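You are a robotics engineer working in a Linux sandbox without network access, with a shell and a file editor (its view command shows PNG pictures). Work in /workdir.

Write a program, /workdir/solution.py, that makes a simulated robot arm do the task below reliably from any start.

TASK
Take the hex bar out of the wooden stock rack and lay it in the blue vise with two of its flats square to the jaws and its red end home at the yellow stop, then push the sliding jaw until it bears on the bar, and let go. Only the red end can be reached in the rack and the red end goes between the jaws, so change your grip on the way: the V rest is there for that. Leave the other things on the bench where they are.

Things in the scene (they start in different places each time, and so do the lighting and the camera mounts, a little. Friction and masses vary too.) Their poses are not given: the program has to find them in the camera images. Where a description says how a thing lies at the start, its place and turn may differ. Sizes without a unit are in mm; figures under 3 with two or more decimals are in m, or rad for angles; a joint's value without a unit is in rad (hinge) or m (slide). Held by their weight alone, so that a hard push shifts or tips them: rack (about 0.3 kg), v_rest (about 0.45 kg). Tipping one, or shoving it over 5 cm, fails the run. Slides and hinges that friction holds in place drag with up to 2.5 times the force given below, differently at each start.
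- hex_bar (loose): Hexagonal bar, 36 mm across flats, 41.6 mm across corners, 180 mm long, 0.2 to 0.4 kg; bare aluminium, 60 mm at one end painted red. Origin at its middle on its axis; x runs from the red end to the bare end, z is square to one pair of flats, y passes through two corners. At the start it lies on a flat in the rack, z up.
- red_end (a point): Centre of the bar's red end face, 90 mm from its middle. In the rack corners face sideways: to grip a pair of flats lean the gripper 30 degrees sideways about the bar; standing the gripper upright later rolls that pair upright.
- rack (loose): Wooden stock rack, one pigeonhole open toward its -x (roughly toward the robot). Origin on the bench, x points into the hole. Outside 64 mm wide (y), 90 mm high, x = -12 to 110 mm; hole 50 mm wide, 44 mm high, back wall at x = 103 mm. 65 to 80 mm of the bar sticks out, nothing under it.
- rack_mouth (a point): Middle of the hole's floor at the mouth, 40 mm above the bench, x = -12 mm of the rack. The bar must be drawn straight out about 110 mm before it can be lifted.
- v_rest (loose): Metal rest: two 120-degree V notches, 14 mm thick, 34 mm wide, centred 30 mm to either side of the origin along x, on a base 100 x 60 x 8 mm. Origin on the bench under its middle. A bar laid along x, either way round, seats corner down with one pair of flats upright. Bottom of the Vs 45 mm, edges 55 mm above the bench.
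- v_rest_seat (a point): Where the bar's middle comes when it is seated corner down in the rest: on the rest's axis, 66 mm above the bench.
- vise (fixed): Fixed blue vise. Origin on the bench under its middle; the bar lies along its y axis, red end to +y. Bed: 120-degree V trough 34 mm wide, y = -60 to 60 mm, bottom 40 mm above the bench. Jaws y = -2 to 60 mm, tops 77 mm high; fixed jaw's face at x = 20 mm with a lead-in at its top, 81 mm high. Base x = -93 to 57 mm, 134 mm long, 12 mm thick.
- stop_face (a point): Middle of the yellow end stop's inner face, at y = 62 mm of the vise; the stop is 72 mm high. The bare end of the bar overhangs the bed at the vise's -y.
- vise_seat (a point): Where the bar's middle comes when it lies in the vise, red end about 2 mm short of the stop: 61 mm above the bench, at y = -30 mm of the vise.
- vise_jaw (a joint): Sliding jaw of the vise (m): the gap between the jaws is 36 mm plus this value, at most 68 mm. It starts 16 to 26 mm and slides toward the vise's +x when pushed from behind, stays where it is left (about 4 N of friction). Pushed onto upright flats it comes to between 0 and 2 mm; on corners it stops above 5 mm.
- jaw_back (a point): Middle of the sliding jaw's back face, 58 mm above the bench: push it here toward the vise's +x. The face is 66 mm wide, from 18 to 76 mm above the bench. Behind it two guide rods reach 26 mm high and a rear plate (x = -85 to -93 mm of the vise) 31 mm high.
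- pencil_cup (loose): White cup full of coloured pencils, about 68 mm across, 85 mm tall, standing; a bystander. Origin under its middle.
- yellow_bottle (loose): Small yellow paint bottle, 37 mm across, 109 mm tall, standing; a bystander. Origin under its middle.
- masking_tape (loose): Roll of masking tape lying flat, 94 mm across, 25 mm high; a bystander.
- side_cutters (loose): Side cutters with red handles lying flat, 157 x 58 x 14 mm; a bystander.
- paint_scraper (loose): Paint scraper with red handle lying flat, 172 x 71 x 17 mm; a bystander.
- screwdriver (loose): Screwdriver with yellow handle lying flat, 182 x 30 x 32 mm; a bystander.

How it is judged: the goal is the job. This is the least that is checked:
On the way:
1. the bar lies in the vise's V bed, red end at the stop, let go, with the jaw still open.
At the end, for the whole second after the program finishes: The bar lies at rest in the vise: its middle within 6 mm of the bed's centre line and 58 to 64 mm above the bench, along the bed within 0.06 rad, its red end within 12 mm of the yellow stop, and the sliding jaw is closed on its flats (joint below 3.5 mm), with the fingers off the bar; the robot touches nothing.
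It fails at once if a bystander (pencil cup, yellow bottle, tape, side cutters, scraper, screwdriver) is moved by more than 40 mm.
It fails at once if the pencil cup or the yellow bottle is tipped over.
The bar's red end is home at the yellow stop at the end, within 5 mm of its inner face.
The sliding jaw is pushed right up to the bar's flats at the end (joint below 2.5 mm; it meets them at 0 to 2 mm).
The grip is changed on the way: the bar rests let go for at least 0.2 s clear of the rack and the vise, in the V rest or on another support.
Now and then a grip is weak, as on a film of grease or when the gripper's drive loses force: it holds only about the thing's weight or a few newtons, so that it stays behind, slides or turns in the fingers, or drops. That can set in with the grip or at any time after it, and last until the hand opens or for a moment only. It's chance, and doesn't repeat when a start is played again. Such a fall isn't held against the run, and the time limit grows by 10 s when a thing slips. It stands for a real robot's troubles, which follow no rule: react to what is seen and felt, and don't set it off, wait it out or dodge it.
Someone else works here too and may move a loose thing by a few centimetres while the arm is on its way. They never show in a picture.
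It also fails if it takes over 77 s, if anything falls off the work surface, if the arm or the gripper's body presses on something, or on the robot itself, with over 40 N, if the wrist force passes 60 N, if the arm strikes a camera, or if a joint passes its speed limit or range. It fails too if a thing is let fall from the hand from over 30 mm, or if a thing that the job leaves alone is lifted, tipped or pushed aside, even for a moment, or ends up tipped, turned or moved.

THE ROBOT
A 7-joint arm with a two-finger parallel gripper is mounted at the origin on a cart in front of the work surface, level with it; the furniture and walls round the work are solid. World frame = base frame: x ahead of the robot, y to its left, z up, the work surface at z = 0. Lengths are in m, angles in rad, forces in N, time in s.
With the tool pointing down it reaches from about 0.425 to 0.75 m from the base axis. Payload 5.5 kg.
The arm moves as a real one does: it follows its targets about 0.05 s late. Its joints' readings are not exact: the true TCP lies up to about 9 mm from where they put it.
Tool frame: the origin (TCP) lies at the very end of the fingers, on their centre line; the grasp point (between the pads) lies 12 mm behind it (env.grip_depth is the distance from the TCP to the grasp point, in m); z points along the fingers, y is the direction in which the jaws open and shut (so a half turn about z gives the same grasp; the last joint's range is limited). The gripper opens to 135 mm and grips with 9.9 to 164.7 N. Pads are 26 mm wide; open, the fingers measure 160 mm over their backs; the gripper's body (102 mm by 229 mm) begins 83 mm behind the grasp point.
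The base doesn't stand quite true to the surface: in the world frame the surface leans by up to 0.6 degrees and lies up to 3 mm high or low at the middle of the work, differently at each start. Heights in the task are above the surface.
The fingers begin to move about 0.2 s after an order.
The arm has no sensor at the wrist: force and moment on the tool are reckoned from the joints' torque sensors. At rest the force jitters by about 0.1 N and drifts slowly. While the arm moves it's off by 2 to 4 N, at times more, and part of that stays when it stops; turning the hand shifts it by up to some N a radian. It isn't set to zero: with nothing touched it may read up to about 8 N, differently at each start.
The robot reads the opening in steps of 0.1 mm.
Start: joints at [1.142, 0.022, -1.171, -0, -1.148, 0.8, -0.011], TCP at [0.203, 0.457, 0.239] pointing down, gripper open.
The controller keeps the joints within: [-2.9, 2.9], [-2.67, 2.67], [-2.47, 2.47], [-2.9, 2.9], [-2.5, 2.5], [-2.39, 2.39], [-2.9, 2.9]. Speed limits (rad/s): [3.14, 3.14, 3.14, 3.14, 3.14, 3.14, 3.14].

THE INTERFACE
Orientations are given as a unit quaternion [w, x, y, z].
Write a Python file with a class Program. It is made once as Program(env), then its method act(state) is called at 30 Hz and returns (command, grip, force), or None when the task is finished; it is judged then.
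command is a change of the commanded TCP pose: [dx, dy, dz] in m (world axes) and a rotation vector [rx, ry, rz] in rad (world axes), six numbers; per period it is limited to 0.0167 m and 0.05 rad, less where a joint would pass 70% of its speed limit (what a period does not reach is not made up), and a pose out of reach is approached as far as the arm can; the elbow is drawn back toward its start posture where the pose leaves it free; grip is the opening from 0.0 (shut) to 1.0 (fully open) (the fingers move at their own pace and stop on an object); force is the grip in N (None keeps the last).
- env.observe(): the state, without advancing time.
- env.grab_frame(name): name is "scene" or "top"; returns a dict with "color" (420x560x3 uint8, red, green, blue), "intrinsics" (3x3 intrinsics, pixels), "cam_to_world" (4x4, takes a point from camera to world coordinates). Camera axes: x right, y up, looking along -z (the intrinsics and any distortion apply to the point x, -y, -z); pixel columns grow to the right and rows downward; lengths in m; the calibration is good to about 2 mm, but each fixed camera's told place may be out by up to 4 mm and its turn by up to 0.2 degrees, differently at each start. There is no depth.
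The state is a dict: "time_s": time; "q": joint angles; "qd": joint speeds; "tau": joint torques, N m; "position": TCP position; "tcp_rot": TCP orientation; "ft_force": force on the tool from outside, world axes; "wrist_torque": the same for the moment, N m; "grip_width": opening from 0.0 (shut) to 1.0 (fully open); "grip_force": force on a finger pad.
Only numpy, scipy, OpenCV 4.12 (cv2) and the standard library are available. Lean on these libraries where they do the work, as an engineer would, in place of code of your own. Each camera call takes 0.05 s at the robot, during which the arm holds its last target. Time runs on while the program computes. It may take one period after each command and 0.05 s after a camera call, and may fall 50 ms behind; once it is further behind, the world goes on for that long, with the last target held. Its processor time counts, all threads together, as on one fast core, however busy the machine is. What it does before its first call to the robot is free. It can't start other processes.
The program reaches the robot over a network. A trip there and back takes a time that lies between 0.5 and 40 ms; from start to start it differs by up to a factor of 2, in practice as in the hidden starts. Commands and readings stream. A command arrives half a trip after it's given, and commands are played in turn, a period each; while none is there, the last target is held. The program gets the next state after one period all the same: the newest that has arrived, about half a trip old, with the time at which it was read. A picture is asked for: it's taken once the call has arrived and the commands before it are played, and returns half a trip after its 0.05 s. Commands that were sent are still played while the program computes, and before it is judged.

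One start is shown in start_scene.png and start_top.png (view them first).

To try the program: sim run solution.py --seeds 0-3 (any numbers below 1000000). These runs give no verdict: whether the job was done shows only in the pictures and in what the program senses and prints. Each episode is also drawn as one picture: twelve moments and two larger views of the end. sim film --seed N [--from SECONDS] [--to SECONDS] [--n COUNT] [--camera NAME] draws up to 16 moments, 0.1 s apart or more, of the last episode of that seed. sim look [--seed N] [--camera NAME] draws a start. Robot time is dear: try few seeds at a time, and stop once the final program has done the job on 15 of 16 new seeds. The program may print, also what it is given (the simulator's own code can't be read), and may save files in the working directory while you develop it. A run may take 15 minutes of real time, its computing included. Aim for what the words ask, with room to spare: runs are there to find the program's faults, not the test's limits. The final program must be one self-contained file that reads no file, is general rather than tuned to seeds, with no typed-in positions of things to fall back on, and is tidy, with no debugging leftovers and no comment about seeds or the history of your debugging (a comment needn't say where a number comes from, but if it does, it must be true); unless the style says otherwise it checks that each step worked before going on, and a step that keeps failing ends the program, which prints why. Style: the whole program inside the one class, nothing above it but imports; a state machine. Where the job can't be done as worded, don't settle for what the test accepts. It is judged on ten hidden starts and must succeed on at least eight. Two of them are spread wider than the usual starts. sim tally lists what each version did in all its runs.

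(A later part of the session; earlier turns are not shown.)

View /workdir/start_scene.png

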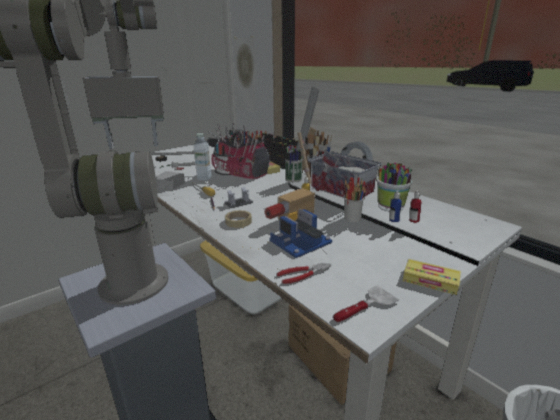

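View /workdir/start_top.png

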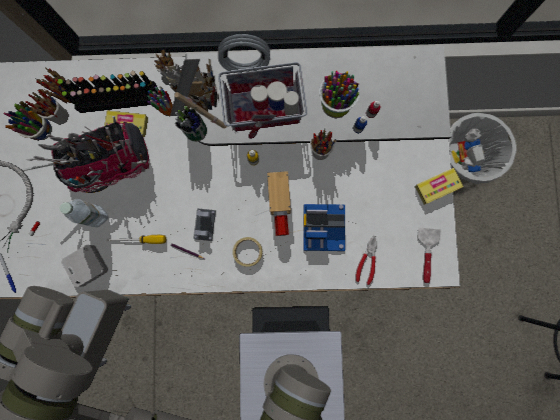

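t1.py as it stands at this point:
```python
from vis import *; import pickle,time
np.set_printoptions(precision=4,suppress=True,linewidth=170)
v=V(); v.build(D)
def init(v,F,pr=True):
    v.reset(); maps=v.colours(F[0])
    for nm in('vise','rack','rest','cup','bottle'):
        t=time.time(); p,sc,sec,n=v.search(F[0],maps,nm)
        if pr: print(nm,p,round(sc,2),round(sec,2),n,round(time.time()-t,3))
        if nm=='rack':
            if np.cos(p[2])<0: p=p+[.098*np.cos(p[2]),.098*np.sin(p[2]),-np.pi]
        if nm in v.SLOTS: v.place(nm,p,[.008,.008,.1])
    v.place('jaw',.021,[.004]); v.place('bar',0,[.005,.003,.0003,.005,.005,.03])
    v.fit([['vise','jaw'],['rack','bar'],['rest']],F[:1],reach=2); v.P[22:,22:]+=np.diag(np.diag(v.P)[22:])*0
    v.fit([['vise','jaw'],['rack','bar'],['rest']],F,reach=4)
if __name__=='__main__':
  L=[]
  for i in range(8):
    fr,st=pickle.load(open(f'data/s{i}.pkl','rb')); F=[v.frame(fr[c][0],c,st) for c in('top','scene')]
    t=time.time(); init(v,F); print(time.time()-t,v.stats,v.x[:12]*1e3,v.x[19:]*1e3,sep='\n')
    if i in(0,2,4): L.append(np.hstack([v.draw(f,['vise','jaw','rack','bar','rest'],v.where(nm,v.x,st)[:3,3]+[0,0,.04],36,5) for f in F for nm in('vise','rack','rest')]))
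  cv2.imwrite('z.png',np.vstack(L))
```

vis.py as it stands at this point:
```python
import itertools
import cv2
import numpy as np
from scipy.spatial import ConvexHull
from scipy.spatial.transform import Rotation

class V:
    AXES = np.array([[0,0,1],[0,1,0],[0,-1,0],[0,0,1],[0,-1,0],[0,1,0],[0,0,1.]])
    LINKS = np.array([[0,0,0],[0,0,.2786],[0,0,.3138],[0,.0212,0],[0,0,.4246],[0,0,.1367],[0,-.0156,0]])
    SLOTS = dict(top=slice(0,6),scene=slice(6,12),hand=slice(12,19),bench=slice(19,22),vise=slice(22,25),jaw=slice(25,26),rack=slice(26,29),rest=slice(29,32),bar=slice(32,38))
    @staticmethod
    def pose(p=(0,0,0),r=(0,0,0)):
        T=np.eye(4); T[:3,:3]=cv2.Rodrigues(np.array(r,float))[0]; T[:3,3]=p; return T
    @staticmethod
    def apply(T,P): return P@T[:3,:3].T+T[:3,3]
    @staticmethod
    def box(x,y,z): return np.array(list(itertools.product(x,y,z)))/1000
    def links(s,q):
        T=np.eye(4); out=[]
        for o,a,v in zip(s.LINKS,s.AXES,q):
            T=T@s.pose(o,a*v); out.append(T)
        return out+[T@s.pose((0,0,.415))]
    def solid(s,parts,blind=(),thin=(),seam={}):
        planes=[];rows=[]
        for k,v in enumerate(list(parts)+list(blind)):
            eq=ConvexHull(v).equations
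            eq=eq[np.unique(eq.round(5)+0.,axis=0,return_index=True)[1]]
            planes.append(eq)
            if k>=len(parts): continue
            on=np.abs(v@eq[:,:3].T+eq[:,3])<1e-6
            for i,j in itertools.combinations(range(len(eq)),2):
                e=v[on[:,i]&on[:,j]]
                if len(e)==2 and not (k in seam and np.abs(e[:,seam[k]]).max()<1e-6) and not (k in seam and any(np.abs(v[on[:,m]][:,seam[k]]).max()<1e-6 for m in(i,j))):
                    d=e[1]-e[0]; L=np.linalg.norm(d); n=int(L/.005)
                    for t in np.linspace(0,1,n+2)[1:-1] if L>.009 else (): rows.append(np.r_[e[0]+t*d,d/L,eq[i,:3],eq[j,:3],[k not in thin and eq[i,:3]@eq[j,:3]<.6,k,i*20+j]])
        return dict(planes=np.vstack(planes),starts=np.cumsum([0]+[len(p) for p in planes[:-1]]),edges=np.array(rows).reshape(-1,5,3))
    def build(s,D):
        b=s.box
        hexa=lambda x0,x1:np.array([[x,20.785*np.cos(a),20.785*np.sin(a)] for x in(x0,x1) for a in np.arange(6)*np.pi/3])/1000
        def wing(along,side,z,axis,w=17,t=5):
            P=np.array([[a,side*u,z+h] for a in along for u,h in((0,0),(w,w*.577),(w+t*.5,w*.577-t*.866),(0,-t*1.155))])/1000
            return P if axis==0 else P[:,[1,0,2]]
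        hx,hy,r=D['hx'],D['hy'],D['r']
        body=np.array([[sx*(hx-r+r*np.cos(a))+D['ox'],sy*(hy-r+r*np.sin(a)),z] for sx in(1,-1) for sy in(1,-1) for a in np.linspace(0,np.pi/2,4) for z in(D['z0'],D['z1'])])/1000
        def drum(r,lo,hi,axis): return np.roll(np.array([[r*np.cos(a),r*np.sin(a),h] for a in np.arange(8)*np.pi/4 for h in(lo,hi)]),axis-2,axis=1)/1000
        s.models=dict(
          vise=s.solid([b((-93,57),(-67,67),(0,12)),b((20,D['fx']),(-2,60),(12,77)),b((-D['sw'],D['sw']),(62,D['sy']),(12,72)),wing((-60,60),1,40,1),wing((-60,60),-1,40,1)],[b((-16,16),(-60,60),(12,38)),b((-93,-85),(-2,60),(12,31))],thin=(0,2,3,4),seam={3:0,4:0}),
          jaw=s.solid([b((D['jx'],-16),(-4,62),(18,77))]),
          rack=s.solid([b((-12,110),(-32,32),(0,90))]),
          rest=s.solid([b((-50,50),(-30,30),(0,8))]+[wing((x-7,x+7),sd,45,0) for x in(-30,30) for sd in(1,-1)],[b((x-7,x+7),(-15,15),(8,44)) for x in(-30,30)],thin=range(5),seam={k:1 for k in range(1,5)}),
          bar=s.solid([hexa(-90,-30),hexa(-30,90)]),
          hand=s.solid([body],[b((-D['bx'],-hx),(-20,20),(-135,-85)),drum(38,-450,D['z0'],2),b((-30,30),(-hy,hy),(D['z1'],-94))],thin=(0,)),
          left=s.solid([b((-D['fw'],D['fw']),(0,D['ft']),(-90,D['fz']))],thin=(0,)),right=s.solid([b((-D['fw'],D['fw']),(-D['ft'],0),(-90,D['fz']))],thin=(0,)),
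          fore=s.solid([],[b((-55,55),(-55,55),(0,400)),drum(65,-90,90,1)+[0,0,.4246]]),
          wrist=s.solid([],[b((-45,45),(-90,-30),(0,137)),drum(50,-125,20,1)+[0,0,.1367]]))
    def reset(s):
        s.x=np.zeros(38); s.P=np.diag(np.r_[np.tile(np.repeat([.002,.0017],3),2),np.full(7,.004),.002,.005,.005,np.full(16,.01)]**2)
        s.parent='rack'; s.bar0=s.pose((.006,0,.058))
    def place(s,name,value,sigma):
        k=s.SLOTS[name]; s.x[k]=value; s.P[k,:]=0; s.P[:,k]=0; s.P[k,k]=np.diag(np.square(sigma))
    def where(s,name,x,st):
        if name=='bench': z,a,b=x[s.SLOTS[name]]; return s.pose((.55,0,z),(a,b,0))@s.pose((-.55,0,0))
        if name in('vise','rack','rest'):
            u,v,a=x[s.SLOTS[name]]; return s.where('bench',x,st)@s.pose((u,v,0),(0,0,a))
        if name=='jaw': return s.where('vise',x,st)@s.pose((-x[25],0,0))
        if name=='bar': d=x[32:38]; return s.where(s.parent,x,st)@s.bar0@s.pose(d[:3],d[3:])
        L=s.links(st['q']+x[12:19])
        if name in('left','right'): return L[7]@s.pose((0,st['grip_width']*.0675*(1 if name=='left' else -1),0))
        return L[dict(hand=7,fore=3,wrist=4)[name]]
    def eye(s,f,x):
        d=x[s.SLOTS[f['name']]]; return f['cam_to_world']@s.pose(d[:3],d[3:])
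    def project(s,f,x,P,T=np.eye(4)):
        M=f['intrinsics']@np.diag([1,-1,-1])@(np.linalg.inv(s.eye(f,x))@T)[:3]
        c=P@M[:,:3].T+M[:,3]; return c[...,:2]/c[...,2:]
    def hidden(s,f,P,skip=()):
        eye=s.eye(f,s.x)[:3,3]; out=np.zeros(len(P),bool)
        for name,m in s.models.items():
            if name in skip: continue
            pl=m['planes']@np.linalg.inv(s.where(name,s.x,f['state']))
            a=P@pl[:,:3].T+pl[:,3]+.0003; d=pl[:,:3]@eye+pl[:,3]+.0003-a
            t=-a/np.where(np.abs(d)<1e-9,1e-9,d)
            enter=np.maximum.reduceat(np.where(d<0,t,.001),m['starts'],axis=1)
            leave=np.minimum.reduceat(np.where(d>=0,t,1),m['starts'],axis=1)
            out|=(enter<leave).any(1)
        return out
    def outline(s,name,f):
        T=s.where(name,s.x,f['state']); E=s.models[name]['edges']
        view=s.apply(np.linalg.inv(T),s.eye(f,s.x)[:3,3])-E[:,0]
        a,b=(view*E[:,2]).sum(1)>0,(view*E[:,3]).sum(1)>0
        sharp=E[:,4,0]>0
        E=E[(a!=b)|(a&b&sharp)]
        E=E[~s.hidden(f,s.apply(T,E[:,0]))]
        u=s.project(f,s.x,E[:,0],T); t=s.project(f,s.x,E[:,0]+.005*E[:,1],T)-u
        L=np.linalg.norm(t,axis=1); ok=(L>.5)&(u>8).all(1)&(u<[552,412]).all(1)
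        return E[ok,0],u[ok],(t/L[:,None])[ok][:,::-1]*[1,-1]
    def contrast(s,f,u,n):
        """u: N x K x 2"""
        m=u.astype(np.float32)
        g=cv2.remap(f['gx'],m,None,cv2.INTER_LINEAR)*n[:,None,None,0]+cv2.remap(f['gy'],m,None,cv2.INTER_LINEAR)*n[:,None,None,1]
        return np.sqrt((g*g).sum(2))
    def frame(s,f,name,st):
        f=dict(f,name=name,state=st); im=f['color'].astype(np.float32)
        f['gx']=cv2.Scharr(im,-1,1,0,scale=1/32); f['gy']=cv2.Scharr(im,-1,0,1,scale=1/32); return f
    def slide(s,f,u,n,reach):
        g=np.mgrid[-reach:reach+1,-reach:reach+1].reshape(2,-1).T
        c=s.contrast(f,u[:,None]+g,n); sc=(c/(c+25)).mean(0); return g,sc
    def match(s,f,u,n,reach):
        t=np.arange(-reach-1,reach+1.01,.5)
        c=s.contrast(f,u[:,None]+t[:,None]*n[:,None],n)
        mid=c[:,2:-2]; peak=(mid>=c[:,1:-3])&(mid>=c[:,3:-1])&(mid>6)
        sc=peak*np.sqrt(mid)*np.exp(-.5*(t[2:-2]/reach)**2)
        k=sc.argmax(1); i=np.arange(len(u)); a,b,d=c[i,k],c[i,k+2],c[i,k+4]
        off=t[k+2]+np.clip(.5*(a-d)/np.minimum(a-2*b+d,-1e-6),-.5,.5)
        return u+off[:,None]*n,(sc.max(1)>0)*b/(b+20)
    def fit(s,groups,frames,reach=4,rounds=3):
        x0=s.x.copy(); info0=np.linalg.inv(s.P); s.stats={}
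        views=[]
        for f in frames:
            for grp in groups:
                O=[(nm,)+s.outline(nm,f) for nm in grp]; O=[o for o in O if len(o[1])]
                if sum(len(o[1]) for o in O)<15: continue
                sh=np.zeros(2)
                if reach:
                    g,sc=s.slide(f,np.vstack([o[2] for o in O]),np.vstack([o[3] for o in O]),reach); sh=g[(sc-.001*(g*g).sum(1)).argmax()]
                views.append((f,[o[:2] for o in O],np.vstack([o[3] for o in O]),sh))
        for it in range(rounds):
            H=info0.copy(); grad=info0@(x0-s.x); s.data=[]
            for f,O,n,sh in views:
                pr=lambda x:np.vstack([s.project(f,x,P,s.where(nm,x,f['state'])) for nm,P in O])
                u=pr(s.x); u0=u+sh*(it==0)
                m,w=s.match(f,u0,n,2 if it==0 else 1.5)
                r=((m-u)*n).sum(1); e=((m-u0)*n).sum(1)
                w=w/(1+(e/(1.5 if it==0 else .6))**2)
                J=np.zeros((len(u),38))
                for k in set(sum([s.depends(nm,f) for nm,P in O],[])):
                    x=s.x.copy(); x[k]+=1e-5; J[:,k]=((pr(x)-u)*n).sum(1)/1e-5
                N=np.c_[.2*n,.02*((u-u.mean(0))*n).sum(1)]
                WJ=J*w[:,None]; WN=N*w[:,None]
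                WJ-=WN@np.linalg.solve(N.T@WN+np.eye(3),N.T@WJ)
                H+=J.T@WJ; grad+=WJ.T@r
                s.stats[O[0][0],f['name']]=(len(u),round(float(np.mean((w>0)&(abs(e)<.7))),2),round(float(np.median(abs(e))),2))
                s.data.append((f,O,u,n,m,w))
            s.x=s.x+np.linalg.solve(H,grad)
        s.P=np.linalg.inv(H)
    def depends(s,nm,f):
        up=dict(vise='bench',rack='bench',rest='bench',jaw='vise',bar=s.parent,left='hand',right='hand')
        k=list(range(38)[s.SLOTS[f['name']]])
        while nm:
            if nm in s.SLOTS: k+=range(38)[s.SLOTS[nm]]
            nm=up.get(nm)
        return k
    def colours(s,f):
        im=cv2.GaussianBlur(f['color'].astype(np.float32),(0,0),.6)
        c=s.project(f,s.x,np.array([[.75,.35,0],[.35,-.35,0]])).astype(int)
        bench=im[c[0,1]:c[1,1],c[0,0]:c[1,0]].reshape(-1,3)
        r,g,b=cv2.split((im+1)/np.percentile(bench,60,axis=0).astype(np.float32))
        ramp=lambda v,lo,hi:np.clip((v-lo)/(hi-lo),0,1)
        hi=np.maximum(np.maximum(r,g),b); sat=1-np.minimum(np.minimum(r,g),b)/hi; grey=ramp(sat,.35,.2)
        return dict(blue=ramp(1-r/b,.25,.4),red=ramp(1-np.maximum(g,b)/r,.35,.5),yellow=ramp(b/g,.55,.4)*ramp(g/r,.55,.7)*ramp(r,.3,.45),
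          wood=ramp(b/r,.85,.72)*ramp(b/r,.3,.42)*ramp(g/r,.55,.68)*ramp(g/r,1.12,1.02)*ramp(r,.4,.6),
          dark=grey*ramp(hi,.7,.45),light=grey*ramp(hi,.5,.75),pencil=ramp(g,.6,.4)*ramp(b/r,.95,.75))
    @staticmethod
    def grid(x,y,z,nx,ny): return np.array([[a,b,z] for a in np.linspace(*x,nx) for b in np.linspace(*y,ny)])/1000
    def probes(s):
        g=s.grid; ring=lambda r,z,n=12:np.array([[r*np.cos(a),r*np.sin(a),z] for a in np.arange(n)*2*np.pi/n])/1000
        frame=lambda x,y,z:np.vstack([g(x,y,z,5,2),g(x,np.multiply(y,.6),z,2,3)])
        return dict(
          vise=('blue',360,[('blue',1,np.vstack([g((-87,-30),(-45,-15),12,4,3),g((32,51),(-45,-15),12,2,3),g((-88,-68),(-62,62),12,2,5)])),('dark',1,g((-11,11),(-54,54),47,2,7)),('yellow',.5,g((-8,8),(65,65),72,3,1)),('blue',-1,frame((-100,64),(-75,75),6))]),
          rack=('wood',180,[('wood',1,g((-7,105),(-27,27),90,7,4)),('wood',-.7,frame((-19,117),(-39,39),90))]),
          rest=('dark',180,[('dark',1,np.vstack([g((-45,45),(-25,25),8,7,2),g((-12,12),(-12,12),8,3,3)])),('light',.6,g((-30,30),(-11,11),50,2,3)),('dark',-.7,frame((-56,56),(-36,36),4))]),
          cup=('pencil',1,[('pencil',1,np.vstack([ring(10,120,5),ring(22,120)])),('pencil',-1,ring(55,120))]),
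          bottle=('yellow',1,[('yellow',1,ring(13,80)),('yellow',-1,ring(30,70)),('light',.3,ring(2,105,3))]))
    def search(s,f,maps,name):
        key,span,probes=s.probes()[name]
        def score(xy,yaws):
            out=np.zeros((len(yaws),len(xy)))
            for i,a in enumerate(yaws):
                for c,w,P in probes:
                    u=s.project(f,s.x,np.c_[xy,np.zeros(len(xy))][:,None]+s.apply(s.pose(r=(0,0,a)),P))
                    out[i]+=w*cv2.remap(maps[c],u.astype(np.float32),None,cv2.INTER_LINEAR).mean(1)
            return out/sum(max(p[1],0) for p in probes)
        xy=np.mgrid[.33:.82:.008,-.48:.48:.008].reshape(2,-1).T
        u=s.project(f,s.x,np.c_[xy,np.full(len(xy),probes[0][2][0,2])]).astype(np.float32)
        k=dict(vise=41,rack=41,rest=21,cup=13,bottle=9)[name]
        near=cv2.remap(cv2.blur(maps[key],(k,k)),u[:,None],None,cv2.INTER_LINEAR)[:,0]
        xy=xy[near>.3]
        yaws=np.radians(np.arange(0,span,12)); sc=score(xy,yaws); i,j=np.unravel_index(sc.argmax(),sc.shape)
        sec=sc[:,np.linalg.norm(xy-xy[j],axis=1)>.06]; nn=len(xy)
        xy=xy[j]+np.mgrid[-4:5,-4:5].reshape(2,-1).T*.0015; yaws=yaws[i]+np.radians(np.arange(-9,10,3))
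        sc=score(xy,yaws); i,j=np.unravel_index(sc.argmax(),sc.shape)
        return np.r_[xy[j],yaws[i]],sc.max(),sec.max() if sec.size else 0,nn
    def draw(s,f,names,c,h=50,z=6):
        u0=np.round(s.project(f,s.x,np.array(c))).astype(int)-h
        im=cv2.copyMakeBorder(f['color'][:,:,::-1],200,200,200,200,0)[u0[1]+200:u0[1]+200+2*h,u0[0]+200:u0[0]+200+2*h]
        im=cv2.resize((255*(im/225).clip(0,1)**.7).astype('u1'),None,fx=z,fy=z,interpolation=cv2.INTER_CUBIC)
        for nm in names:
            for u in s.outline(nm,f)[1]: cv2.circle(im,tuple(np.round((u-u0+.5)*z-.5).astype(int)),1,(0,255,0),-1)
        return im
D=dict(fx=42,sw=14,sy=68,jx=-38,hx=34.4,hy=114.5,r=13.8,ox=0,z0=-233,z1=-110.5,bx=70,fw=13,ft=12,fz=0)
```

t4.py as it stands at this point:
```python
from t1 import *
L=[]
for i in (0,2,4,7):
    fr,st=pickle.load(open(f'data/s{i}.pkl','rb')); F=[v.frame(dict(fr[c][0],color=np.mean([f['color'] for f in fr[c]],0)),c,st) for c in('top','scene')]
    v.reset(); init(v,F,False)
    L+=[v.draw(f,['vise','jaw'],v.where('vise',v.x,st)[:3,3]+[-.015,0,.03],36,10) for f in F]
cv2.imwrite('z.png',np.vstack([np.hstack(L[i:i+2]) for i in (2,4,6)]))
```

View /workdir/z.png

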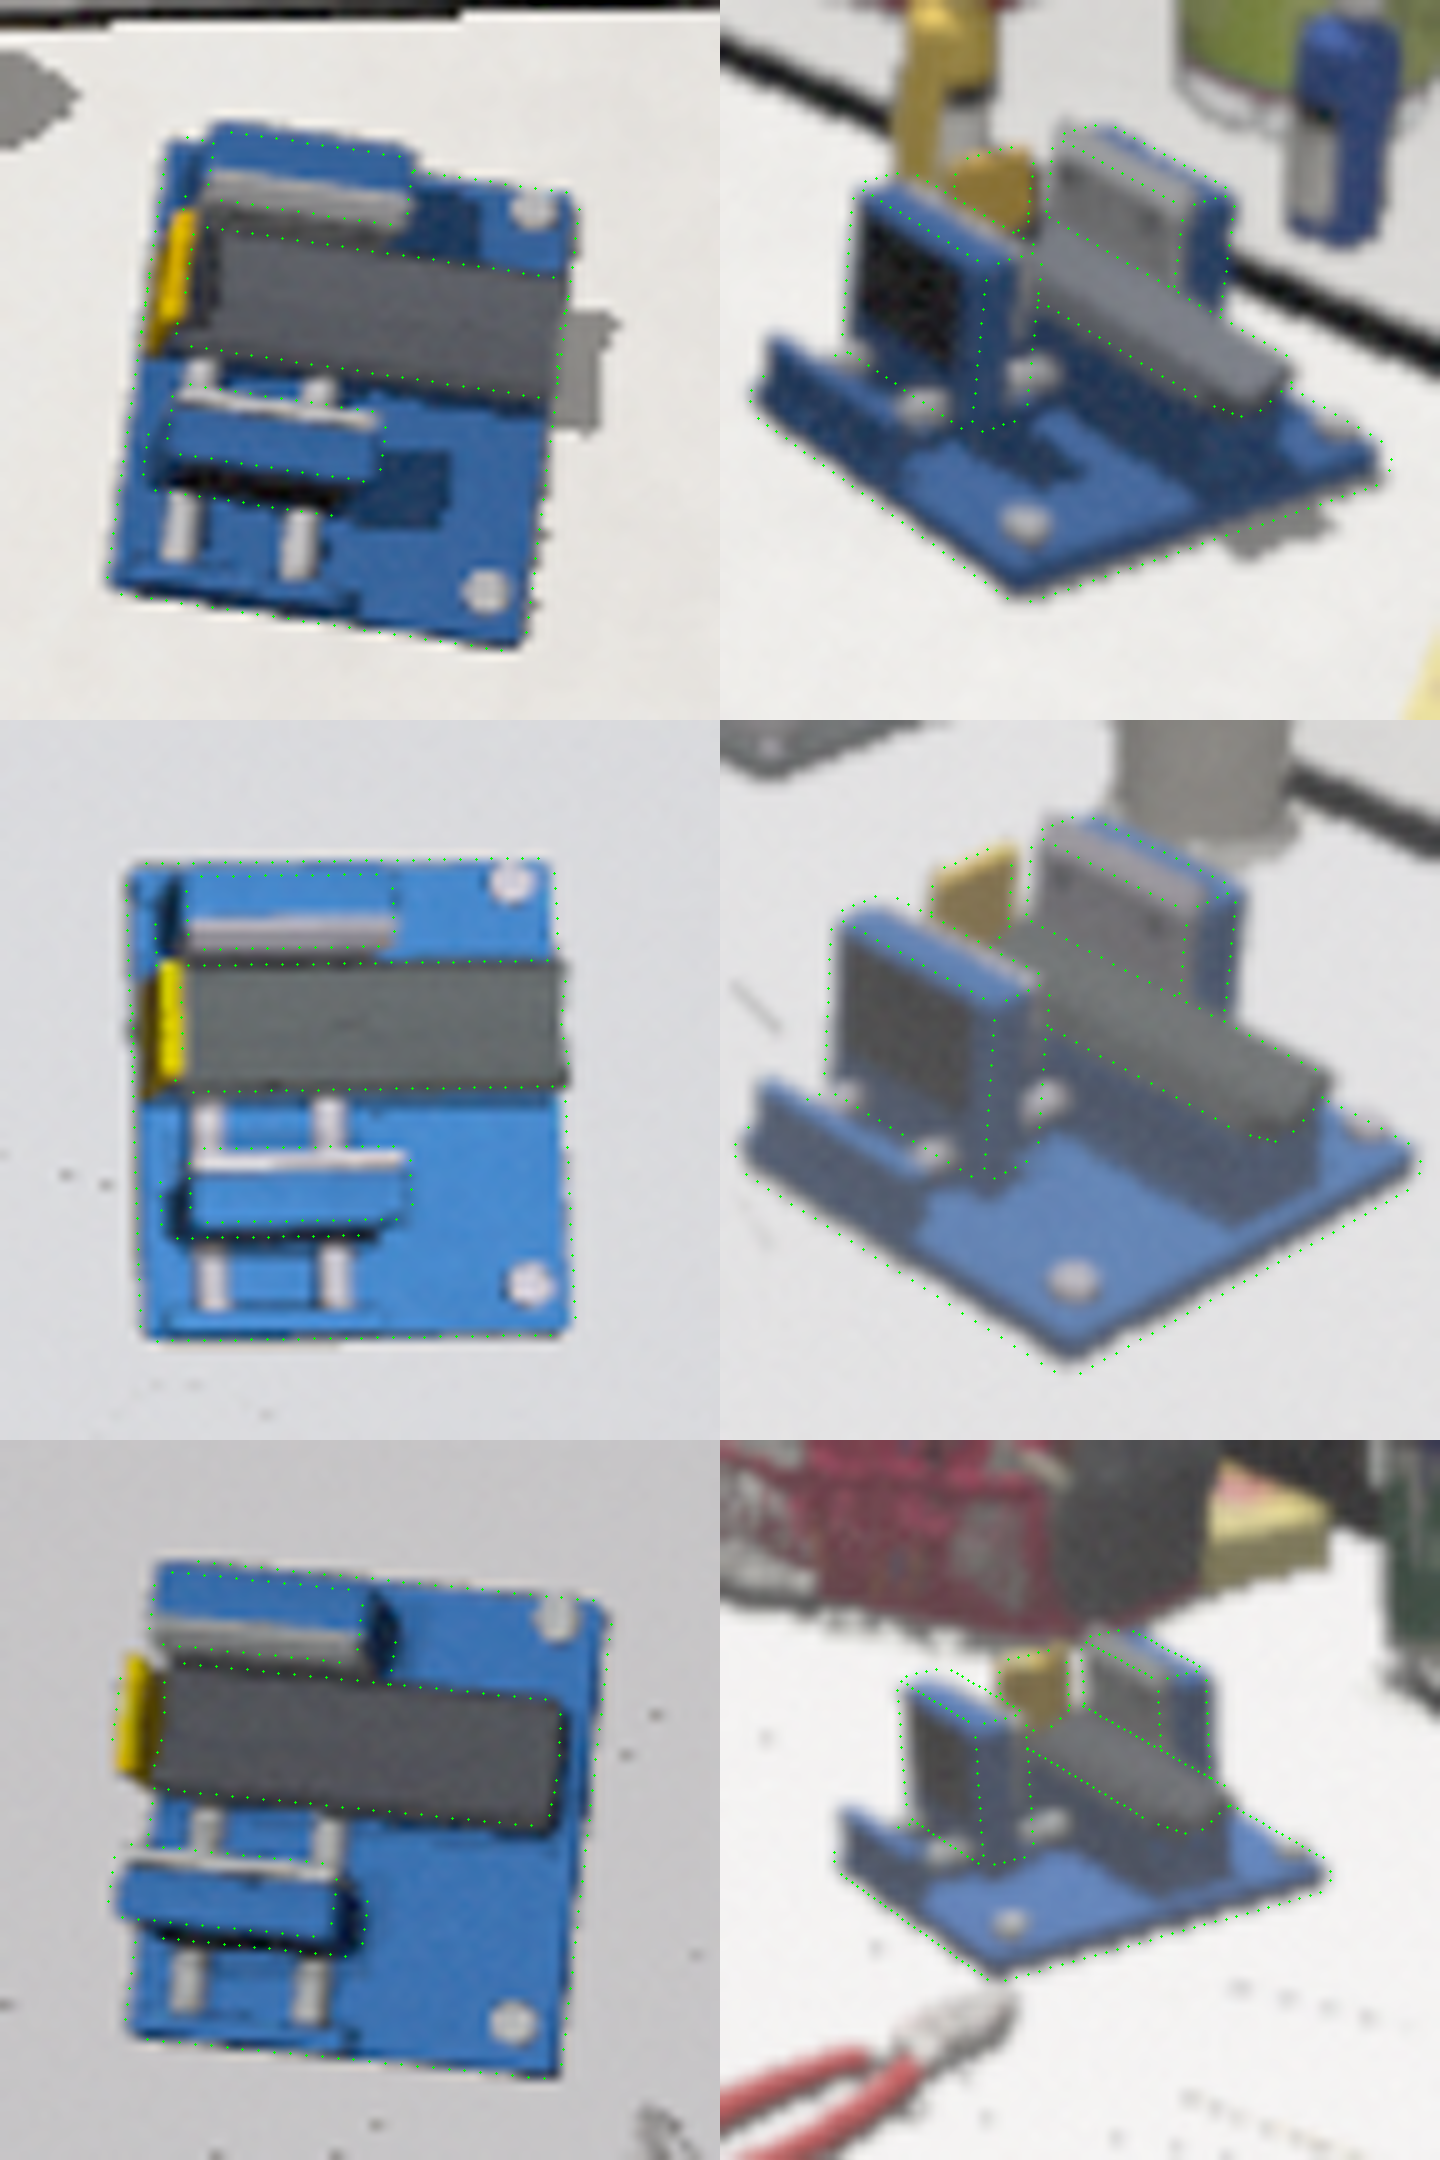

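```bash
cd /workdir; python3 - <<'E'
s=open('vis.py').read()
a=s.index("          vise=s.solid("); b=s.index("          rack=s.solid")
s=s[:a]+'''          vise=s.solid([b((-93+D['sx'],57-D['sx']),(-67+D['sy'],67-D['sy']),(D['b0'],D['b1'])),b((D['f0'],D['f1']),(29-D['fy'],29+D['fy']),(12,D['ftop'])),b((-D['sw'],D['sw']),(62,D['s1']),(40,D['stop'])),wing((-D['bl'],D['bl']),1,40,1,D['bw'],D['bt']),wing((-D['bl'],D['bl']),-1,40,1,D['bw'],D['bt'])],[b((-16,16),(-60,66),(12,38)),b((-93,-85),(-4,62),(12,34)),b((18,28),(-3,61),(40,82))],thin=range(5),seam={3:0,4:0}),
          jaw=s.solid([b((D['j0'],D['j1']),(29-D['jy'],29+D['jy']),(18,D['jtop']))],[b((-21,-14),(-4,62),(40,79))],thin=(0,)),
'''+s[b:]
s=s.replace("b((-50,50),(-30,30),(0,8))]+[wing((x-7,x+7),sd,45,0)","b((-50+D['rs'],50-D['rs']),(-30+D['rs'],30-D['rs']),(D['r0'],8))]+[wing((x-D['rl'],x+D['rl']),sd,45,0,D['rw'],D['rt'])").replace("b((-12,110),(-32,32),(0,90))","b((-12+D['ks'],110-D['ks']),(-32+D['ks'],32-D['ks']),(D['k0'],D['k1']))")
s=s.replace("D=dict(fx=42,sw=14,sy=68,jx=-38,","D=dict(sx=1,sy=1,b0=1,b1=11,f0=26,f1=46,fy=31,ftop=76,sw=15,s1=68,stop=72,bl=60,bw=17,bt=6,j0=-36,j1=-21,jy=31,jtop=75,rs=0,r0=0,rl=7,rw=17,rt=5,ks=0,k0=0,k1=90,")
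open('vis.py','w').write(s)
E
cat > t5.py <<'E'
from t1 import *
FS=[]
for i in range(8):
    fr,st=pickle.load(open(f'data/s{i}.pkl','rb')); FS.append([v.frame(fr[c][0],c,st) for c in('top','scene')])
def score(nm):
    v.build(D); t=[]
    for F,x in zip(FS,X):
        v.x=x
        for f in F:
            P,u,n=v.outline(nm,f)
            if len(P): c=v.contrast(f,u[:,None],n)[:,0]; t.append(c/(c+40))
    return np.concatenate(t).mean()
for it in range(4):
    v.build(D); X=[]
    for F in FS:
        init(v,F,False); X.append(v.x.copy())
        if it==3: print([a[1] for a in v.stats.values()],v.x[[19,20,21,25]]*1e3)
    if it==3: break
    for nm,ks in dict(vise='sx sy b0 b1 f1 fy ftop sw s1 stop bl bw bt',jaw='j0 jy jtop',rest='rs r0 rl rw rt',rack='ks k0 k1').items():
      for k in ks.split():
        d0=D[k]; ds=np.array([-1.5,0,1.5]); sc=[]
        for d in ds: D[k]=d0+d; sc.append(score(nm))
        c=np.polyfit(ds,sc,2); D[k]=round(d0+(np.clip(-c[1]/2/c[0],ds[0],ds[-1]) if c[0]<0 else ds[np.argmax(sc)]),1)
    print({k:float(a) for k,a in D.items()})
E
OMP_NUM_THREADS=1 python3 t5.py
```

```text
{'sx': -0.5, 'sy': -0.1, 'b0': 2.1, 'b1': 12.5, 'f0': 26.0, 'f1': 46.4, 'fy': 31.8, 'ftop': 75.7, 'sw': 15.4, 's1': 67.2, 'stop': 70.5, 'bl': 61.5, 'bw': 18.2, 'bt': 6.6, 'j0': -36.4, 'j1': -21.0, 'jy': 31.4, 'jtop': 75.3, 'rs': -0.2, 'r0': 0.9, 'rl': 6.1, 'rw': 15.6, 'rt': 3.5, 'ks': 0.1, 'k0': 1.5, 'k1': 89.4, 'hx': 34.4, 'hy': 114.5, 'r': 13.8, 'ox': 0.0, 'z0': -233.0, 'z1': -110.5, 'bx': 70.0, 'fw': 13.0, 'ft': 12.0, 'fz': 0.0}
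{'sx': -0.5, 'sy': -0.0, 'b0': 2.3, 'b1': 14.0, 'f0': 26.0, 'f1': 46.5, 'fy': 30.3, 'ftop': 76.2, 'sw': 15.7, 's1': 66.8, 'stop': 69.0, 'bl': 63.0, 'bw': 19.7, 'bt': 6.0, 'j0': -36.5, 'j1': -21.0, 'jy': 31.2, 'jtop': 76.3, 'rs': -0.3, 'r0': 1.3, 'rl': 4.8, 'rw': 15.1, 'rt': 2.0, 'ks': 0.1, 'k0': 1.1, 'k1': 89.6, 'hx': 34.4, 'hy': 114.5, 'r': 13.8, 'ox': 0.0, 'z0': -233.0, 'z1': -110.5, 'bx': 70.0, 'fw': 13.0, 'ft': 12.0, 'fz': 0.0}
{'sx': -0.3, 'sy': 0.1, 'b0': 2.7, 'b1': 14.4, 'f0': 26.0, 'f1': 46.8, 'fy': 30.8, 'ftop': 76.0, 'sw': 16.8, 's1': 68.2, 'stop': 68.4, 'bl': 64.5, 'bw': 20.1, 'bt': 5.6, 'j0': -36.8, 'j1': -21.0, 'jy': 31.0, 'jtop': 76.5, 'rs': -0.4, 'r0': 1.8, 'rl': 5.2, 'rw': 15.5, 'rt': 1.2, 'ks': 0.1, 'k0': 1.5, 'k1': 89.7, 'hx': 34.4, 'hy': 114.5, 'r': 13.8, 'ox': 0.0, 'z0': -233.0, 'z1': -110.5, 'bx': 70.0, 'fw': 13.0, 'ft': 12.0, 'fz': 0.0}
[0.82, 0.89, 0.91, 0.72, 0.8, 0.94] [ 0.7356  2.7875  4.6222 22.6299]
[0.79, 0.93, 0.88, 0.89, 0.69, 0.77] [-0.4548  2.794   3.5406 19.6612]
[0.77, 0.85, 0.94, 0.74, 0.78, 0.88] [-0.6696  9.9305 -0.8755 23.33  ]
[0.86, 0.96, 0.94, 0.8, 0.83, 0.86] [-0.4658 -1.3771 -4.0191 23.3687]
[0.85, 0.92, 0.91, 0.72, 0.87, 0.86] [ 0.5027 -0.8979  4.0514 21.0074]
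[0.96, 0.98, 0.91, 0.77, 0.82, 0.82] [-0.4466  4.7015  0.2464 23.0908]
[0.94, 0.93, 0.93, 0.69, 0.88, 0.65] [ 1.5405  1.2985  4.3209 18.7564]
[0.89, 0.83, 0.92, 0.76, 0.84, 0.82] [-0.2573  6.3815 -2.2959 23.2116]
```

```bash
cd /workdir; cat > solution.py <<'E'
import collections
import itertools

import cv2
import numpy as np
from scipy.ndimage import convolve1d
from scipy.spatial import ConvexHull
from scipy.spatial.transform import Rotation


class Program:
    """Moves the hex bar from the rack over the V rest into the vise and closes the jaw.

    Every state is a generator that yields one motion command per period and
    returns the name of the next state:

        survey -> take -> draw -> carry -> lay_in_rest
               -> take -> carry -> lay_in_vise -> home -> push_jaw -> inspect

    A step that goes wrong leads to back_off, set_down or a new survey, which
    goes on from wherever the bar is found.

    One iterated Kalman filter matches the edges of solid models to both
    pictures. Besides the poses of the things it estimates the errors of the
    cameras, of the joint readings and of the bench's level, so that the hand and
    the things are known in one frame. Poses are 4x4 matrices in that frame.
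    Lengths are in m, except for the shapes, which are written in mm.
    """

    class Upset(Exception):
        """A step went wrong in a way the program can recover from."""

    class GiveUp(Exception):
        """The job cannot be finished."""

    RATE = 30
    MAX_VISITS = 7

    # The arm: axis of each joint and its offset from the joint before.
    JOINT_AXES = np.array([[0, 0, 1], [0, 1, 0], [0, -1, 0], [0, 0, 1], [0, -1, 0], [0, 1, 0], [0, 0, 1.0]])
    JOINT_OFFSETS = np.array([[0, 0, 0], [0, 0, 0.2786], [0, 0, 0.3138], [0, 0.0212, 0],
                              [0, 0, 0.4246], [0, 0, 0.1367], [0, -0.0156, 0]])
    TOOL_LENGTH = 0.415
    STROKE = 0.135
    FINGER = 0.0125
    WORK_AREA = ((0.30, 0.82), (-0.47, 0.47))

    # The job.
    FLATS, CORNERS, HALF_BAR = 0.036, 0.0416, 0.090
    MOUTH_X, RACK_AXIS_Z = -0.012, 0.058
    REST_AXIS_Z = 0.0658
    VISE_AXIS_Z, HOME_Y, JAW_BACK_X = 0.0608, -0.028, -0.037
    OPENING = 0.058
    LIGHT_GRIP, FIRM_GRIP = 20.0, 100.0
    HOVER = 0.055
    CREEP = 0.009

    # The filter's state, and the frame in which each part of it is given.
    SLOTS = dict(top=slice(0, 6), scene=slice(6, 12), hand=slice(12, 19), bench=slice(19, 22),
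                 vise=slice(22, 25), jaw=slice(25, 26), rack=slice(26, 29), rest=slice(29, 32),
                 bar=slice(32, 38))
    PARENTS = dict(vise="bench", rack="bench", rest="bench", jaw="vise", left="hand", right="hand")
    HAND = ("hand", "left", "right")
    ARM = HAND + ("forearm", "wrist")

    # How freely the bar lies on each support: x, y, z and the turns about them.
    PLAY = dict(rack=(0.005, 0.003, 0.0003, 0.005, 0.005, 0.03),
                rest=(0.005, 0.001, 0.0007, 0.01, 0.005, 0.015),
                vise=(0.0015, 0.004, 0.001, 0.005, 0.01, 0.015),
                hand=(0.003, 0.0002, 0.002, 0.004, 0.04, 0.004),
                bench=(0.004, 0.004, 0.004, 0.06, 0.06, 0.06))

    def __init__(self, env):
        cv2.setNumThreads(1)
        self.env = env
        self.models = self.build_models()
        self.probes = self.build_probes()
        self.x = np.zeros(38)
        camera = [0.002] * 3 + [0.0017] * 3
        self.cov = np.diag(np.square(camera * 2 + [0.004] * 7 + [0.002, 0.005, 0.005] + [0.01] * 16))
        self.found = set(self.ARM)
        self.bystanders = {}
        self.clutter = np.zeros((0, 2))
        self.support, self.anchor, self.bar_offset = "rack", np.eye(4), np.eye(4)
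        self.holding = self.regripped = False
        self.focus = None
        self.opening, self.force = self.OPENING, self.LIGHT_GRIP
        self.forces = collections.deque(maxlen=8)
        self.trail = collections.deque(maxlen=6)
        self.trim = np.zeros(3)
        self.state = self.sent = self.ref = self.parked = None
        self.machine = self.run()

    def act(self, state):
        self.state = state
        self.forces.append(np.array(state["ft_force"]))
        command = next(self.machine, None)
        return None if command is None else (command, self.opening / self.STROKE, self.force)

    # ------------------------------------------------------------------ states

    def run(self):
        self.sent = self.links(self.state["q"])[-1]
        self.parked = self.sent.copy()
        self.ref = self.to_vector(self.sent)
        name, visits = "survey", collections.Counter()
        try:
            while name != "done":
                visits[name] += 1
                if visits[name] > self.MAX_VISITS:
                    raise self.GiveUp(f"step '{name}' keeps failing")
                self.say(name)
                try:
                    name = yield from getattr(self, name)()
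                except self.Upset as upset:
                    self.say(f"{name}: {upset}")
                    name = "back_off"
            self.say("done: the bar is clamped in the vise")
        except self.GiveUp as reason:
            self.say(f"giving up: {reason}")

    def survey(self):
        """Gets the arm out of the picture, finds everything and decides how to go on."""
        if "bar" in self.found:
            yield from self.travel(self.viewpoint())
        frames = self.pictures()
        self.find_bystanders(frames[0])
        for name in ("vise", "rack", "rest"):
            self.find_fixture(name, frames)
        if not self.holding:
            self.find_bar(frames)
        self.fit([("vise", "jaw"), ("rack",), ("rest",)], frames)
        self.fit([self.HAND], frames)
        self.fit([("bar",)], frames, reach=1)
        self.find_clutter(frames[0])
        self.focus = None
        if self.holding:
            return "carry"
        self.say(f"the bar lies in or on the {self.support}")
        self.regripped |= self.support in ("rest", "bench")
        return "push_jaw" if self.bar_is_home() else "take"

    def take(self):
        """Grips the bar where it lies."""
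        grip = self.plan_grip()
        self.opening = self.OPENING
        above = self.pose((0, 0, -self.HOVER))
        yield from self.travel(self.where("bar") @ grip @ above)
        if not self.confirm_bar():
            return "survey"
        if self.grip_cost(grip) > self.grip_cost(self.plan_grip()) + 1.0:
            return "take"
        yield from self.move([self.where("bar") @ grip @ self.pose((0, 0, -0.038))], 0.08)
        yield from self.move([self.where("bar") @ grip], 0.07)
        if not self.confirm_bar():
            raise self.Upset("the bar is not between the fingers")
        yield from self.move([self.where("bar") @ grip], 0.03)
        yield from self.close_hand()
        if not self.FLATS - 0.003 < self.width() < self.CORNERS + 0.003:
            raise self.Upset(f"the fingers closed to {self.width() * 1000:.0f} mm")
        lay_on, home = self.support, self.bar_is_in_bed()
        self.holding = True
        self.hold_bar(self.relative("hand", "bar"))
        if lay_on == "rack":
            return "draw"
        if home and self.fits_vise(self.relative("hand", "bar")):
            yield from self.move([self.shifted((0, 0, 0.002))], 0.03)
            return "home"
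        yield from self.move([self.shifted((0, 0, 0.035))], 0.08)
        return "carry"

    def draw(self):
        """Draws the bar straight out of the rack, checking that the rack stays behind."""
        yield from self.move([self.shifted((0, 0, 0.002))], 0.03)
        for longest in (0.04, 0.12, 0.05):
            left = self.depth_in_rack() + 0.018
            if left < 0.008:
                break
            yield from self.move([self.shifted(-min(left, longest) * self.where("rack")[:3, 0])], 0.09)
            frames = self.pictures()
            self.fit([self.HAND], frames, reach=2)
            self.see_held_bar(frames)
            dragged = self.follow("rack", frames)
            if dragged > 0.012 and self.depth_in_rack() > 0:
                yield from self.move([self.shifted(dragged * self.where("rack")[:3, 0])], 0.05)
                yield from self.let_go("rack")
                raise self.Upset("the rack came along with the bar")
        if self.depth_in_rack() > -0.006:
            yield from self.let_go("rack")
            raise self.Upset("the bar slid in the fingers and stayed in the rack")
        if self.droop() > 0.15:
            return "set_down"
        yield from self.move([self.shifted((0, 0, 0.03))], 0.12)
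        return "carry"

    def carry(self):
        """Checks how the bar sits in the hand and brings it over the rest or the vise."""
        frames = self.pictures()
        self.fit([self.HAND], frames, reach=2)
        self.see_held_bar(frames)
        self.find_bystanders(frames[0])
        held = self.relative("hand", "bar")
        target = "vise" if self.regripped and self.fits_vise(held) else "rest"
        cost, seat = self.plan_seat(target, held)
        if self.droop() > 0.35 or cost > 30:
            return "set_down"
        yield from self.travel(self.hand_at(target, seat, (0, 0, 0.048)))
        frames = self.pictures()
        self.fit([self.HAND], frames, reach=2)
        if self.see_held_bar(frames):
            return "carry"
        if target == "rest" and self.has_moved(("rest",), frames):
            self.say("the rest has been moved")
            self.focus = "rest"
            return "survey"
        self.fit([("rest",) if target == "rest" else ("vise", "jaw")], frames, reach=1)
        self.seat = seat
        return "lay_in_" + target

    def lay_in_rest(self):
        yield from self.move([self.hand_at("rest", self.seat, (0, 0, 0.022))], 0.08)
        yield from self.lower("rest", (0, 0, 0))
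        yield from self.let_go("rest")
        self.regripped = True
        return "take"

    def lay_in_vise(self):
        """Lowers the bar between the jaws, clear of the fixed jaw and short of the stop."""
        if self.x[self.SLOTS["jaw"]][0] < 0.007:
            raise self.GiveUp("the vise is not open")
        yield from self.move([self.hand_at("vise", self.seat, (-0.004, -0.008, 0.036))], 0.08)
        if (yield from self.feel(self.hand_at("vise", self.seat, (-0.004, -0.008, 0.009)), 0.028, 8.0)):
            raise self.Upset("the bar struck the vise on its way down")
        yield from self.move([self.hand_at("vise", self.seat, (-0.0008, -0.006, 0.004))], 0.03)
        return "home"

    def home(self):
        """Feels for the stop with the red end, beds the bar and lets go."""
        self.seat = self.plan_seat("vise", self.relative("hand", "bar"))[1]
        along = self.where("vise")[:3, 1]
        if (yield from self.feel(self.hand_at("vise", self.seat, (-0.0008, 0.007, 0.003)), self.CREEP, 6.0)):
            yield from self.move([self.shifted(-0.001 * along)], 0.03)
        yield from self.feel(self.shifted((0, 0, -0.008)), self.CREEP, 7.0)
        yield from self.let_go("vise")
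        frames = self.pictures()
        self.fit([self.HAND], frames, reach=2)
        self.fit([("bar",)], frames, reach=1)
        return "push_jaw" if self.bar_is_home() and not self.has_moved(("bar",), frames) else "survey"

    def push_jaw(self):
        """Pushes the sliding jaw with the closed fingers until it bears."""
        self.opening, self.force = 0.0, self.FIRM_GRIP
        start = self.x[self.SLOTS["jaw"]][0] + 0.008

        def behind(gap, turn, height=0.054):
            return self.where("vise") @ self.pose((self.JAW_BACK_X - self.FINGER - gap, 0.029, height)) @ turn

        turns = [self.pose(r=(0, 0, a)) @ self.pose(r=(0, np.pi, 0)) for a in np.arange(4) * np.pi / 2]
        turn = min(turns, key=lambda t: self.pose_cost([behind(start, t), behind(0.01, t)], 0.0)
                   + 0.3 * abs(self.to_vector(behind(start, t))[3] - self.ref[3]))
        yield from self.travel(behind(start, turn, 0.1))
        yield from self.move([behind(start, turn, 0.085)], 0.08)
        yield from self.move([behind(start, turn)], 0.06)
        bears = yield from self.feel(behind(0.007, turn), 0.02, 20.0)
        if not bears:
            bears = yield from self.feel(behind(-0.006, turn), self.CREEP, 18.0, self.unloaded)
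        gap = self.JAW_BACK_X - self.FINGER - self.relative("vise", "hand")[0, 3]
        self.say(f"the jaw {'bears' if bears else 'does not bear'} at {gap * 1000:.1f} mm")
        self.assume("jaw", max(gap, 0.0), [0.002])
        yield from self.move([behind(gap + 0.012, turn), behind(gap + 0.012, turn, 0.13)], 0.1)
        return "inspect" if bears and gap < 0.0045 else "survey"

    def inspect(self):
        """Looks at the finished job from above, with the arm out of the way."""
        self.focus = "vise"
        yield from self.travel(self.viewpoint())
        frames = self.pictures()
        self.put_bar("vise", self.relative("vise", "bar"))
        self.fit([("vise", "jaw", "bar")], frames, reach=1)
        return "done" if self.bar_is_home() and not self.has_moved(("bar",), frames) else "survey"

    def set_down(self):
        """Lays a bar that has turned in the fingers on a free patch of the bench."""
        held = self.relative("hand", "bar")
        length = self.HALF_BAR + abs(self.grip_point(held))
        spot, heading, turn = self.plan_patch(held, length)
        low = self.CORNERS / 2 + 0.003

        def on_arc(angle, lift=0.0):
            rise = np.array([*(spot + heading * length * (1 - np.cos(angle))), low + length * np.sin(angle) + lift])
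            return self.where("bench") @ self.pose(rise) @ turn @ self.pose(-self.pivot(held))

        steepest = self.droop(turn @ held)
        yield from self.travel(on_arc(steepest, 0.015))
        self.force = self.LIGHT_GRIP
        yield from self.move([on_arc(a) for a in np.linspace(steepest, 0.03, 8)], 0.08)
        self.hold_bar(np.linalg.inv(self.where("hand")) @ self.bar_lying(spot, heading, held, low))
        yield from self.let_go("bench")
        return "survey"

    def back_off(self):
        """Lifts the hand out of trouble."""
        self.stop()
        if self.holding and self.depth_in_rack() > 0:
            self.holding = False
        if not self.holding:
            self.opening = self.OPENING
            self.put_bar("bench", self.relative("bench", "bar"))
            yield from self.wait(0.5, guard=False)
        away = np.array([0, 0, 0.03]) if self.holding else -0.05 * self.where("hand")[:3, 2]
        yield from self.move([self.shifted(away)], 0.08, guard=False)
        return "carry" if self.holding else "survey"

    # ------------------------------------------------------------ pieces of work

    def say(self, text):
        print(f"{self.state['time_s']:5.1f} s  {text}")

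    def width(self):
        return self.state["grip_width"] * self.STROKE

    def close_hand(self):
        """Closes gently, then squeezes once the fingers have stopped."""
        self.force = self.LIGHT_GRIP
        for self.opening in np.linspace(self.OPENING, 0.026, 12):
            yield from self.step(self.ref, servo=False)
        self.opening = 0.0
        yield from self.wait(0.25)
        self.force = self.FIRM_GRIP
        yield from self.wait(0.35)

    def let_go(self, support):
        """Opens the hand and withdraws it along the fingers."""
        self.put_bar(support, self.relative(support, "bar"))
        self.holding = False
        self.opening = self.OPENING
        for _ in range(self.RATE):
            yield from self.step(self.ref, servo=False)
            if self.width() > self.OPENING - 0.004:
                break
        else:
            raise self.GiveUp("the hand does not open")
        yield from self.move([self.where("hand") @ self.pose((0, 0, -self.HOVER))], 0.12, settle=False)

    def lower(self, target, offset):
        """Lowers the held bar until it is felt or seen to lie in its seat."""
        touched = yield from self.feel(self.hand_at(target, self.seat, (0, 0, 0.006)), 0.025, 7.0)
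        if not touched:
            touched = yield from self.feel(self.hand_at(target, self.seat, (0, 0, -0.006)), self.CREEP, 6.0,
                                           self.unloaded)
        if not touched:
            self.see_held_bar(self.pictures())
        height = self.relative(target, "bar")[2, 3] - self.seat[2, 3]
        self.say(f"the bar is {height * 1000:.1f} mm above its seat")
        if not -0.004 < height < 0.007:
            self.focus = target
            yield from self.move([self.shifted((0, 0, 0.04))], 0.08)
            raise self.Upset("the bar does not come to rest in its seat")

    def confirm_bar(self):
        """Refines hand, support and bar; false if the bar is no longer where it was."""
        frames = self.pictures()
        self.fit([self.HAND], frames, reach=3)
        self.find_bystanders(frames[0])
        group = ("bar",) if self.support in ("bench", "vise") else (self.support, "bar")
        if self.has_moved(group, frames):
            self.say("the bar is not where it was")
            self.focus = "bar"
            return False
        self.fit([group], frames, reach=1)
        return True

    # ----------------------------------------------------------------- the bar

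    def put_bar(self, support, pose):
        """Takes the bar to be at the given pose in its support's frame."""
        self.support = support
        self.anchor = self.pose(self.pivot(pose) if support == "hand" else pose[:3, 3])
        self.bar_offset = np.linalg.inv(self.anchor) @ pose
        self.assume("bar", 0.0, self.PLAY[support])
        self.found.add("bar")

    def hold_bar(self, held):
        """Takes the bar to be centred and squared between the pads, on flats or on corners."""
        square = self.pose((held[0, 3], 0, held[2, 3]), (0, np.arctan2(-held[2, 0], held[0, 0]), 0))
        self.put_bar("hand", square @ self.pose(r=(np.pi / 2 if self.on_flats() else 0, 0, 0)))

    def on_flats(self):
        return self.width() < (self.FLATS + self.CORNERS) / 2

    @staticmethod
    def grip_point(held):
        """Where along the bar the pads are, from its middle."""
        return (np.array([0, 0, -0.008]) - held[:3, 3]) @ held[:3, 0]

    def pivot(self, held):
        return held[:3, 3] + self.grip_point(held) * held[:3, 0]

    def droop(self, bar=None):
        """The bar's slope."""
        return np.arcsin(min(abs((self.where("bar") if bar is None else bar)[2, 0]), 1.0))

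    def depth_in_rack(self):
        """How far the bare end reaches past the rack's mouth; very negative if it is elsewhere."""
        x, y, z = self.apply(self.relative("rack", "bar"), np.array([self.HALF_BAR, 0, 0]))
        return x - self.MOUTH_X if abs(y) < 0.025 and 0.04 < z < 0.085 and x < 0.115 else -1.0

    def bar_is_in_bed(self):
        if self.support != "vise":
            return False
        bar = self.relative("vise", "bar")
        return abs(bar[0, 3]) < 0.006 and abs(bar[2, 3] - self.VISE_AXIS_Z) < 0.005 and bar[1, 0] < -np.cos(0.07)

    def bar_is_home(self):
        return self.bar_is_in_bed() and self.relative("vise", "bar")[1, 3] > self.HOME_Y - 0.004

    def bar_lying(self, spot, heading, held, height):
        """The bar level on the bench, gripped at the spot, its long end along the heading."""
        along = self.grip_point(held)
        axis = heading * (1 if along < 0 else -1)
        return self.where("bench") @ self.pose((*(spot - along * axis), height), (0, 0, np.arctan2(axis[1], axis[0])))

    # ---------------------------------------------------------------- planning

    def fits_vise(self, held):
        """Whether this grip is on flats and keeps the fingers clear of jaws and bed."""
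        depth = -self.pivot(held)[2]
        return (abs(held[1, 2]) > 0.97 and self.grip_point(held) > -0.008
                and depth * abs(held[0, 0]) + 0.013 * abs(held[2, 0]) < 0.0105
                and self.plan_seat("vise", held)[0] < 30)

    def plan_seat(self, target, held):
        """The cheapest way to lay the held bar corner down: cost and pose in the target's frame."""
        if target == "vise":
            beds = [self.pose((0, self.HOME_Y, self.VISE_AXIS_Z), (0, 0, -np.pi / 2))]
        else:
            along = self.grip_point(held)
            fingers = 0.0 if abs(along) < 0.02 else np.sign(along) * max(abs(along), 0.06)
            shift = np.clip(fingers - along, -0.02, 0.02)
            beds = [self.pose((0, 0, self.REST_AXIS_Z), (0, 0, a)) @ self.pose((shift, 0, 0)) for a in (0, np.pi)]
        frame, to_hand = self.where(target), np.linalg.inv(held)
        best = (np.inf, None)
        for bed, roll in itertools.product(beds, np.radians(np.arange(30, 360, 60))):
            seat = bed @ self.pose(r=(roll, 0, 0))
            hand = frame @ seat @ to_hand
            if hand[2, 2] < -0.7:
                cost = self.pose_cost([hand], None) + 0.3 * abs(self.to_vector(hand)[3] - self.ref[3])
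                best = min(best, (cost, seat), key=lambda b: b[0])
        return best

    def plan_grip(self):
        """The cheapest grip, as the hand's pose in the bar's frame."""
        bar, options = self.where("bar"), []
        places = (-0.052, -0.058, 0.002) if self.support == "rack" else (0.002, 0.014, -0.012, 0.052, -0.052)
        for (rank, along), roll, pitch, flip in itertools.product(
                enumerate(places), range(12), (0, 0.25, -0.25, 0.5, -0.5), (0, np.pi)):
            depth = 0.009 if self.support == "rack" else 0.0075 - 0.012 * abs(pitch)
            grip = (self.pose((along, 0, 0), (roll * np.pi / 6, 0, 0)) @ self.pose(r=(0, pitch, 0))
                    @ self.pose((0, 0, depth), (0, 0, flip)))
            if (bar @ grip)[2, 2] < -0.72:
                options.append((0.6 * rank + 2 * abs(pitch) + (0 if roll % 2 else 3), grip))
        best = (np.inf, None)
        for awkward, grip in sorted(options, key=lambda o: o[0]):
            if awkward < best[0]:
                best = min(best, (awkward + self.grip_cost(grip), grip), key=lambda b: b[0])
        if best[0] > 60:
            raise self.GiveUp("the bar lies where the hand cannot grip it")
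        return best[1]

    def grip_cost(self, grip):
        """The cost of taking the bar with this grip and of laying it down afterwards."""
        hand = self.where("bar") @ grip
        cost = self.pose_cost([hand, hand @ self.pose((0, 0, -self.HOVER))], self.OPENING)
        if cost > 60:
            return cost
        if self.support == "rack":
            out = -(self.depth_in_rack() + 0.018) * self.where("rack")[:3, 0]
            cost += self.pose_cost([self.pose(out * share) @ hand for share in (0.3, 0.65, 1.0)], self.FLATS)
        cost += 0.3 * abs(self.wrist_turn(hand)) - 0.6 * hand[1, 2] * -1
        held = np.linalg.inv(grip)
        if self.regripped and self.fits_vise(held):
            return cost + self.plan_seat("vise", held)[0]
        return cost + self.plan_seat("rest", held)[0] + (10 if self.regripped else 0)

    def plan_patch(self, held, length):
        """A free patch of bench: where the grip ends up, the bar's heading and the hand's turn."""
        here = self.where("hand")
        long_end = held[:3, 0] * (1 if self.grip_point(held) < 0 else -1)
        side = np.sign(long_end[0]) if abs(long_end[0]) > 0.05 else 1.0
        yaw = self.to_vector(here)[3]
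        options = []
        for dx, dy, swing in itertools.product(np.arange(-8, 9) * 0.025, np.arange(-12, 13) * 0.025,
                                               (0, 0.5, -0.5, 1.0, -1.0, 1.5, -1.5)):
            options.append((np.hypot(dx, dy) + 0.06 * abs(swing), here[:2, 3] + (dx, dy), yaw + swing))
        (x0, x1), (y0, y1) = self.WORK_AREA
        for _, spot, yaw in sorted(options, key=lambda o: o[0]):
            turn = self.pose(r=(0, 0, yaw)) @ self.pose(r=(0, np.pi, 0))
            heading = side * turn[:2, 0]
            line = spot + np.linspace(length - 2 * self.HALF_BAR, length + 0.02, 10)[:, None] * heading
            if (line < (x0 + 0.05, y0 + 0.08)).any() or (line > (x1 - 0.1, y1 - 0.08)).any():
                continue
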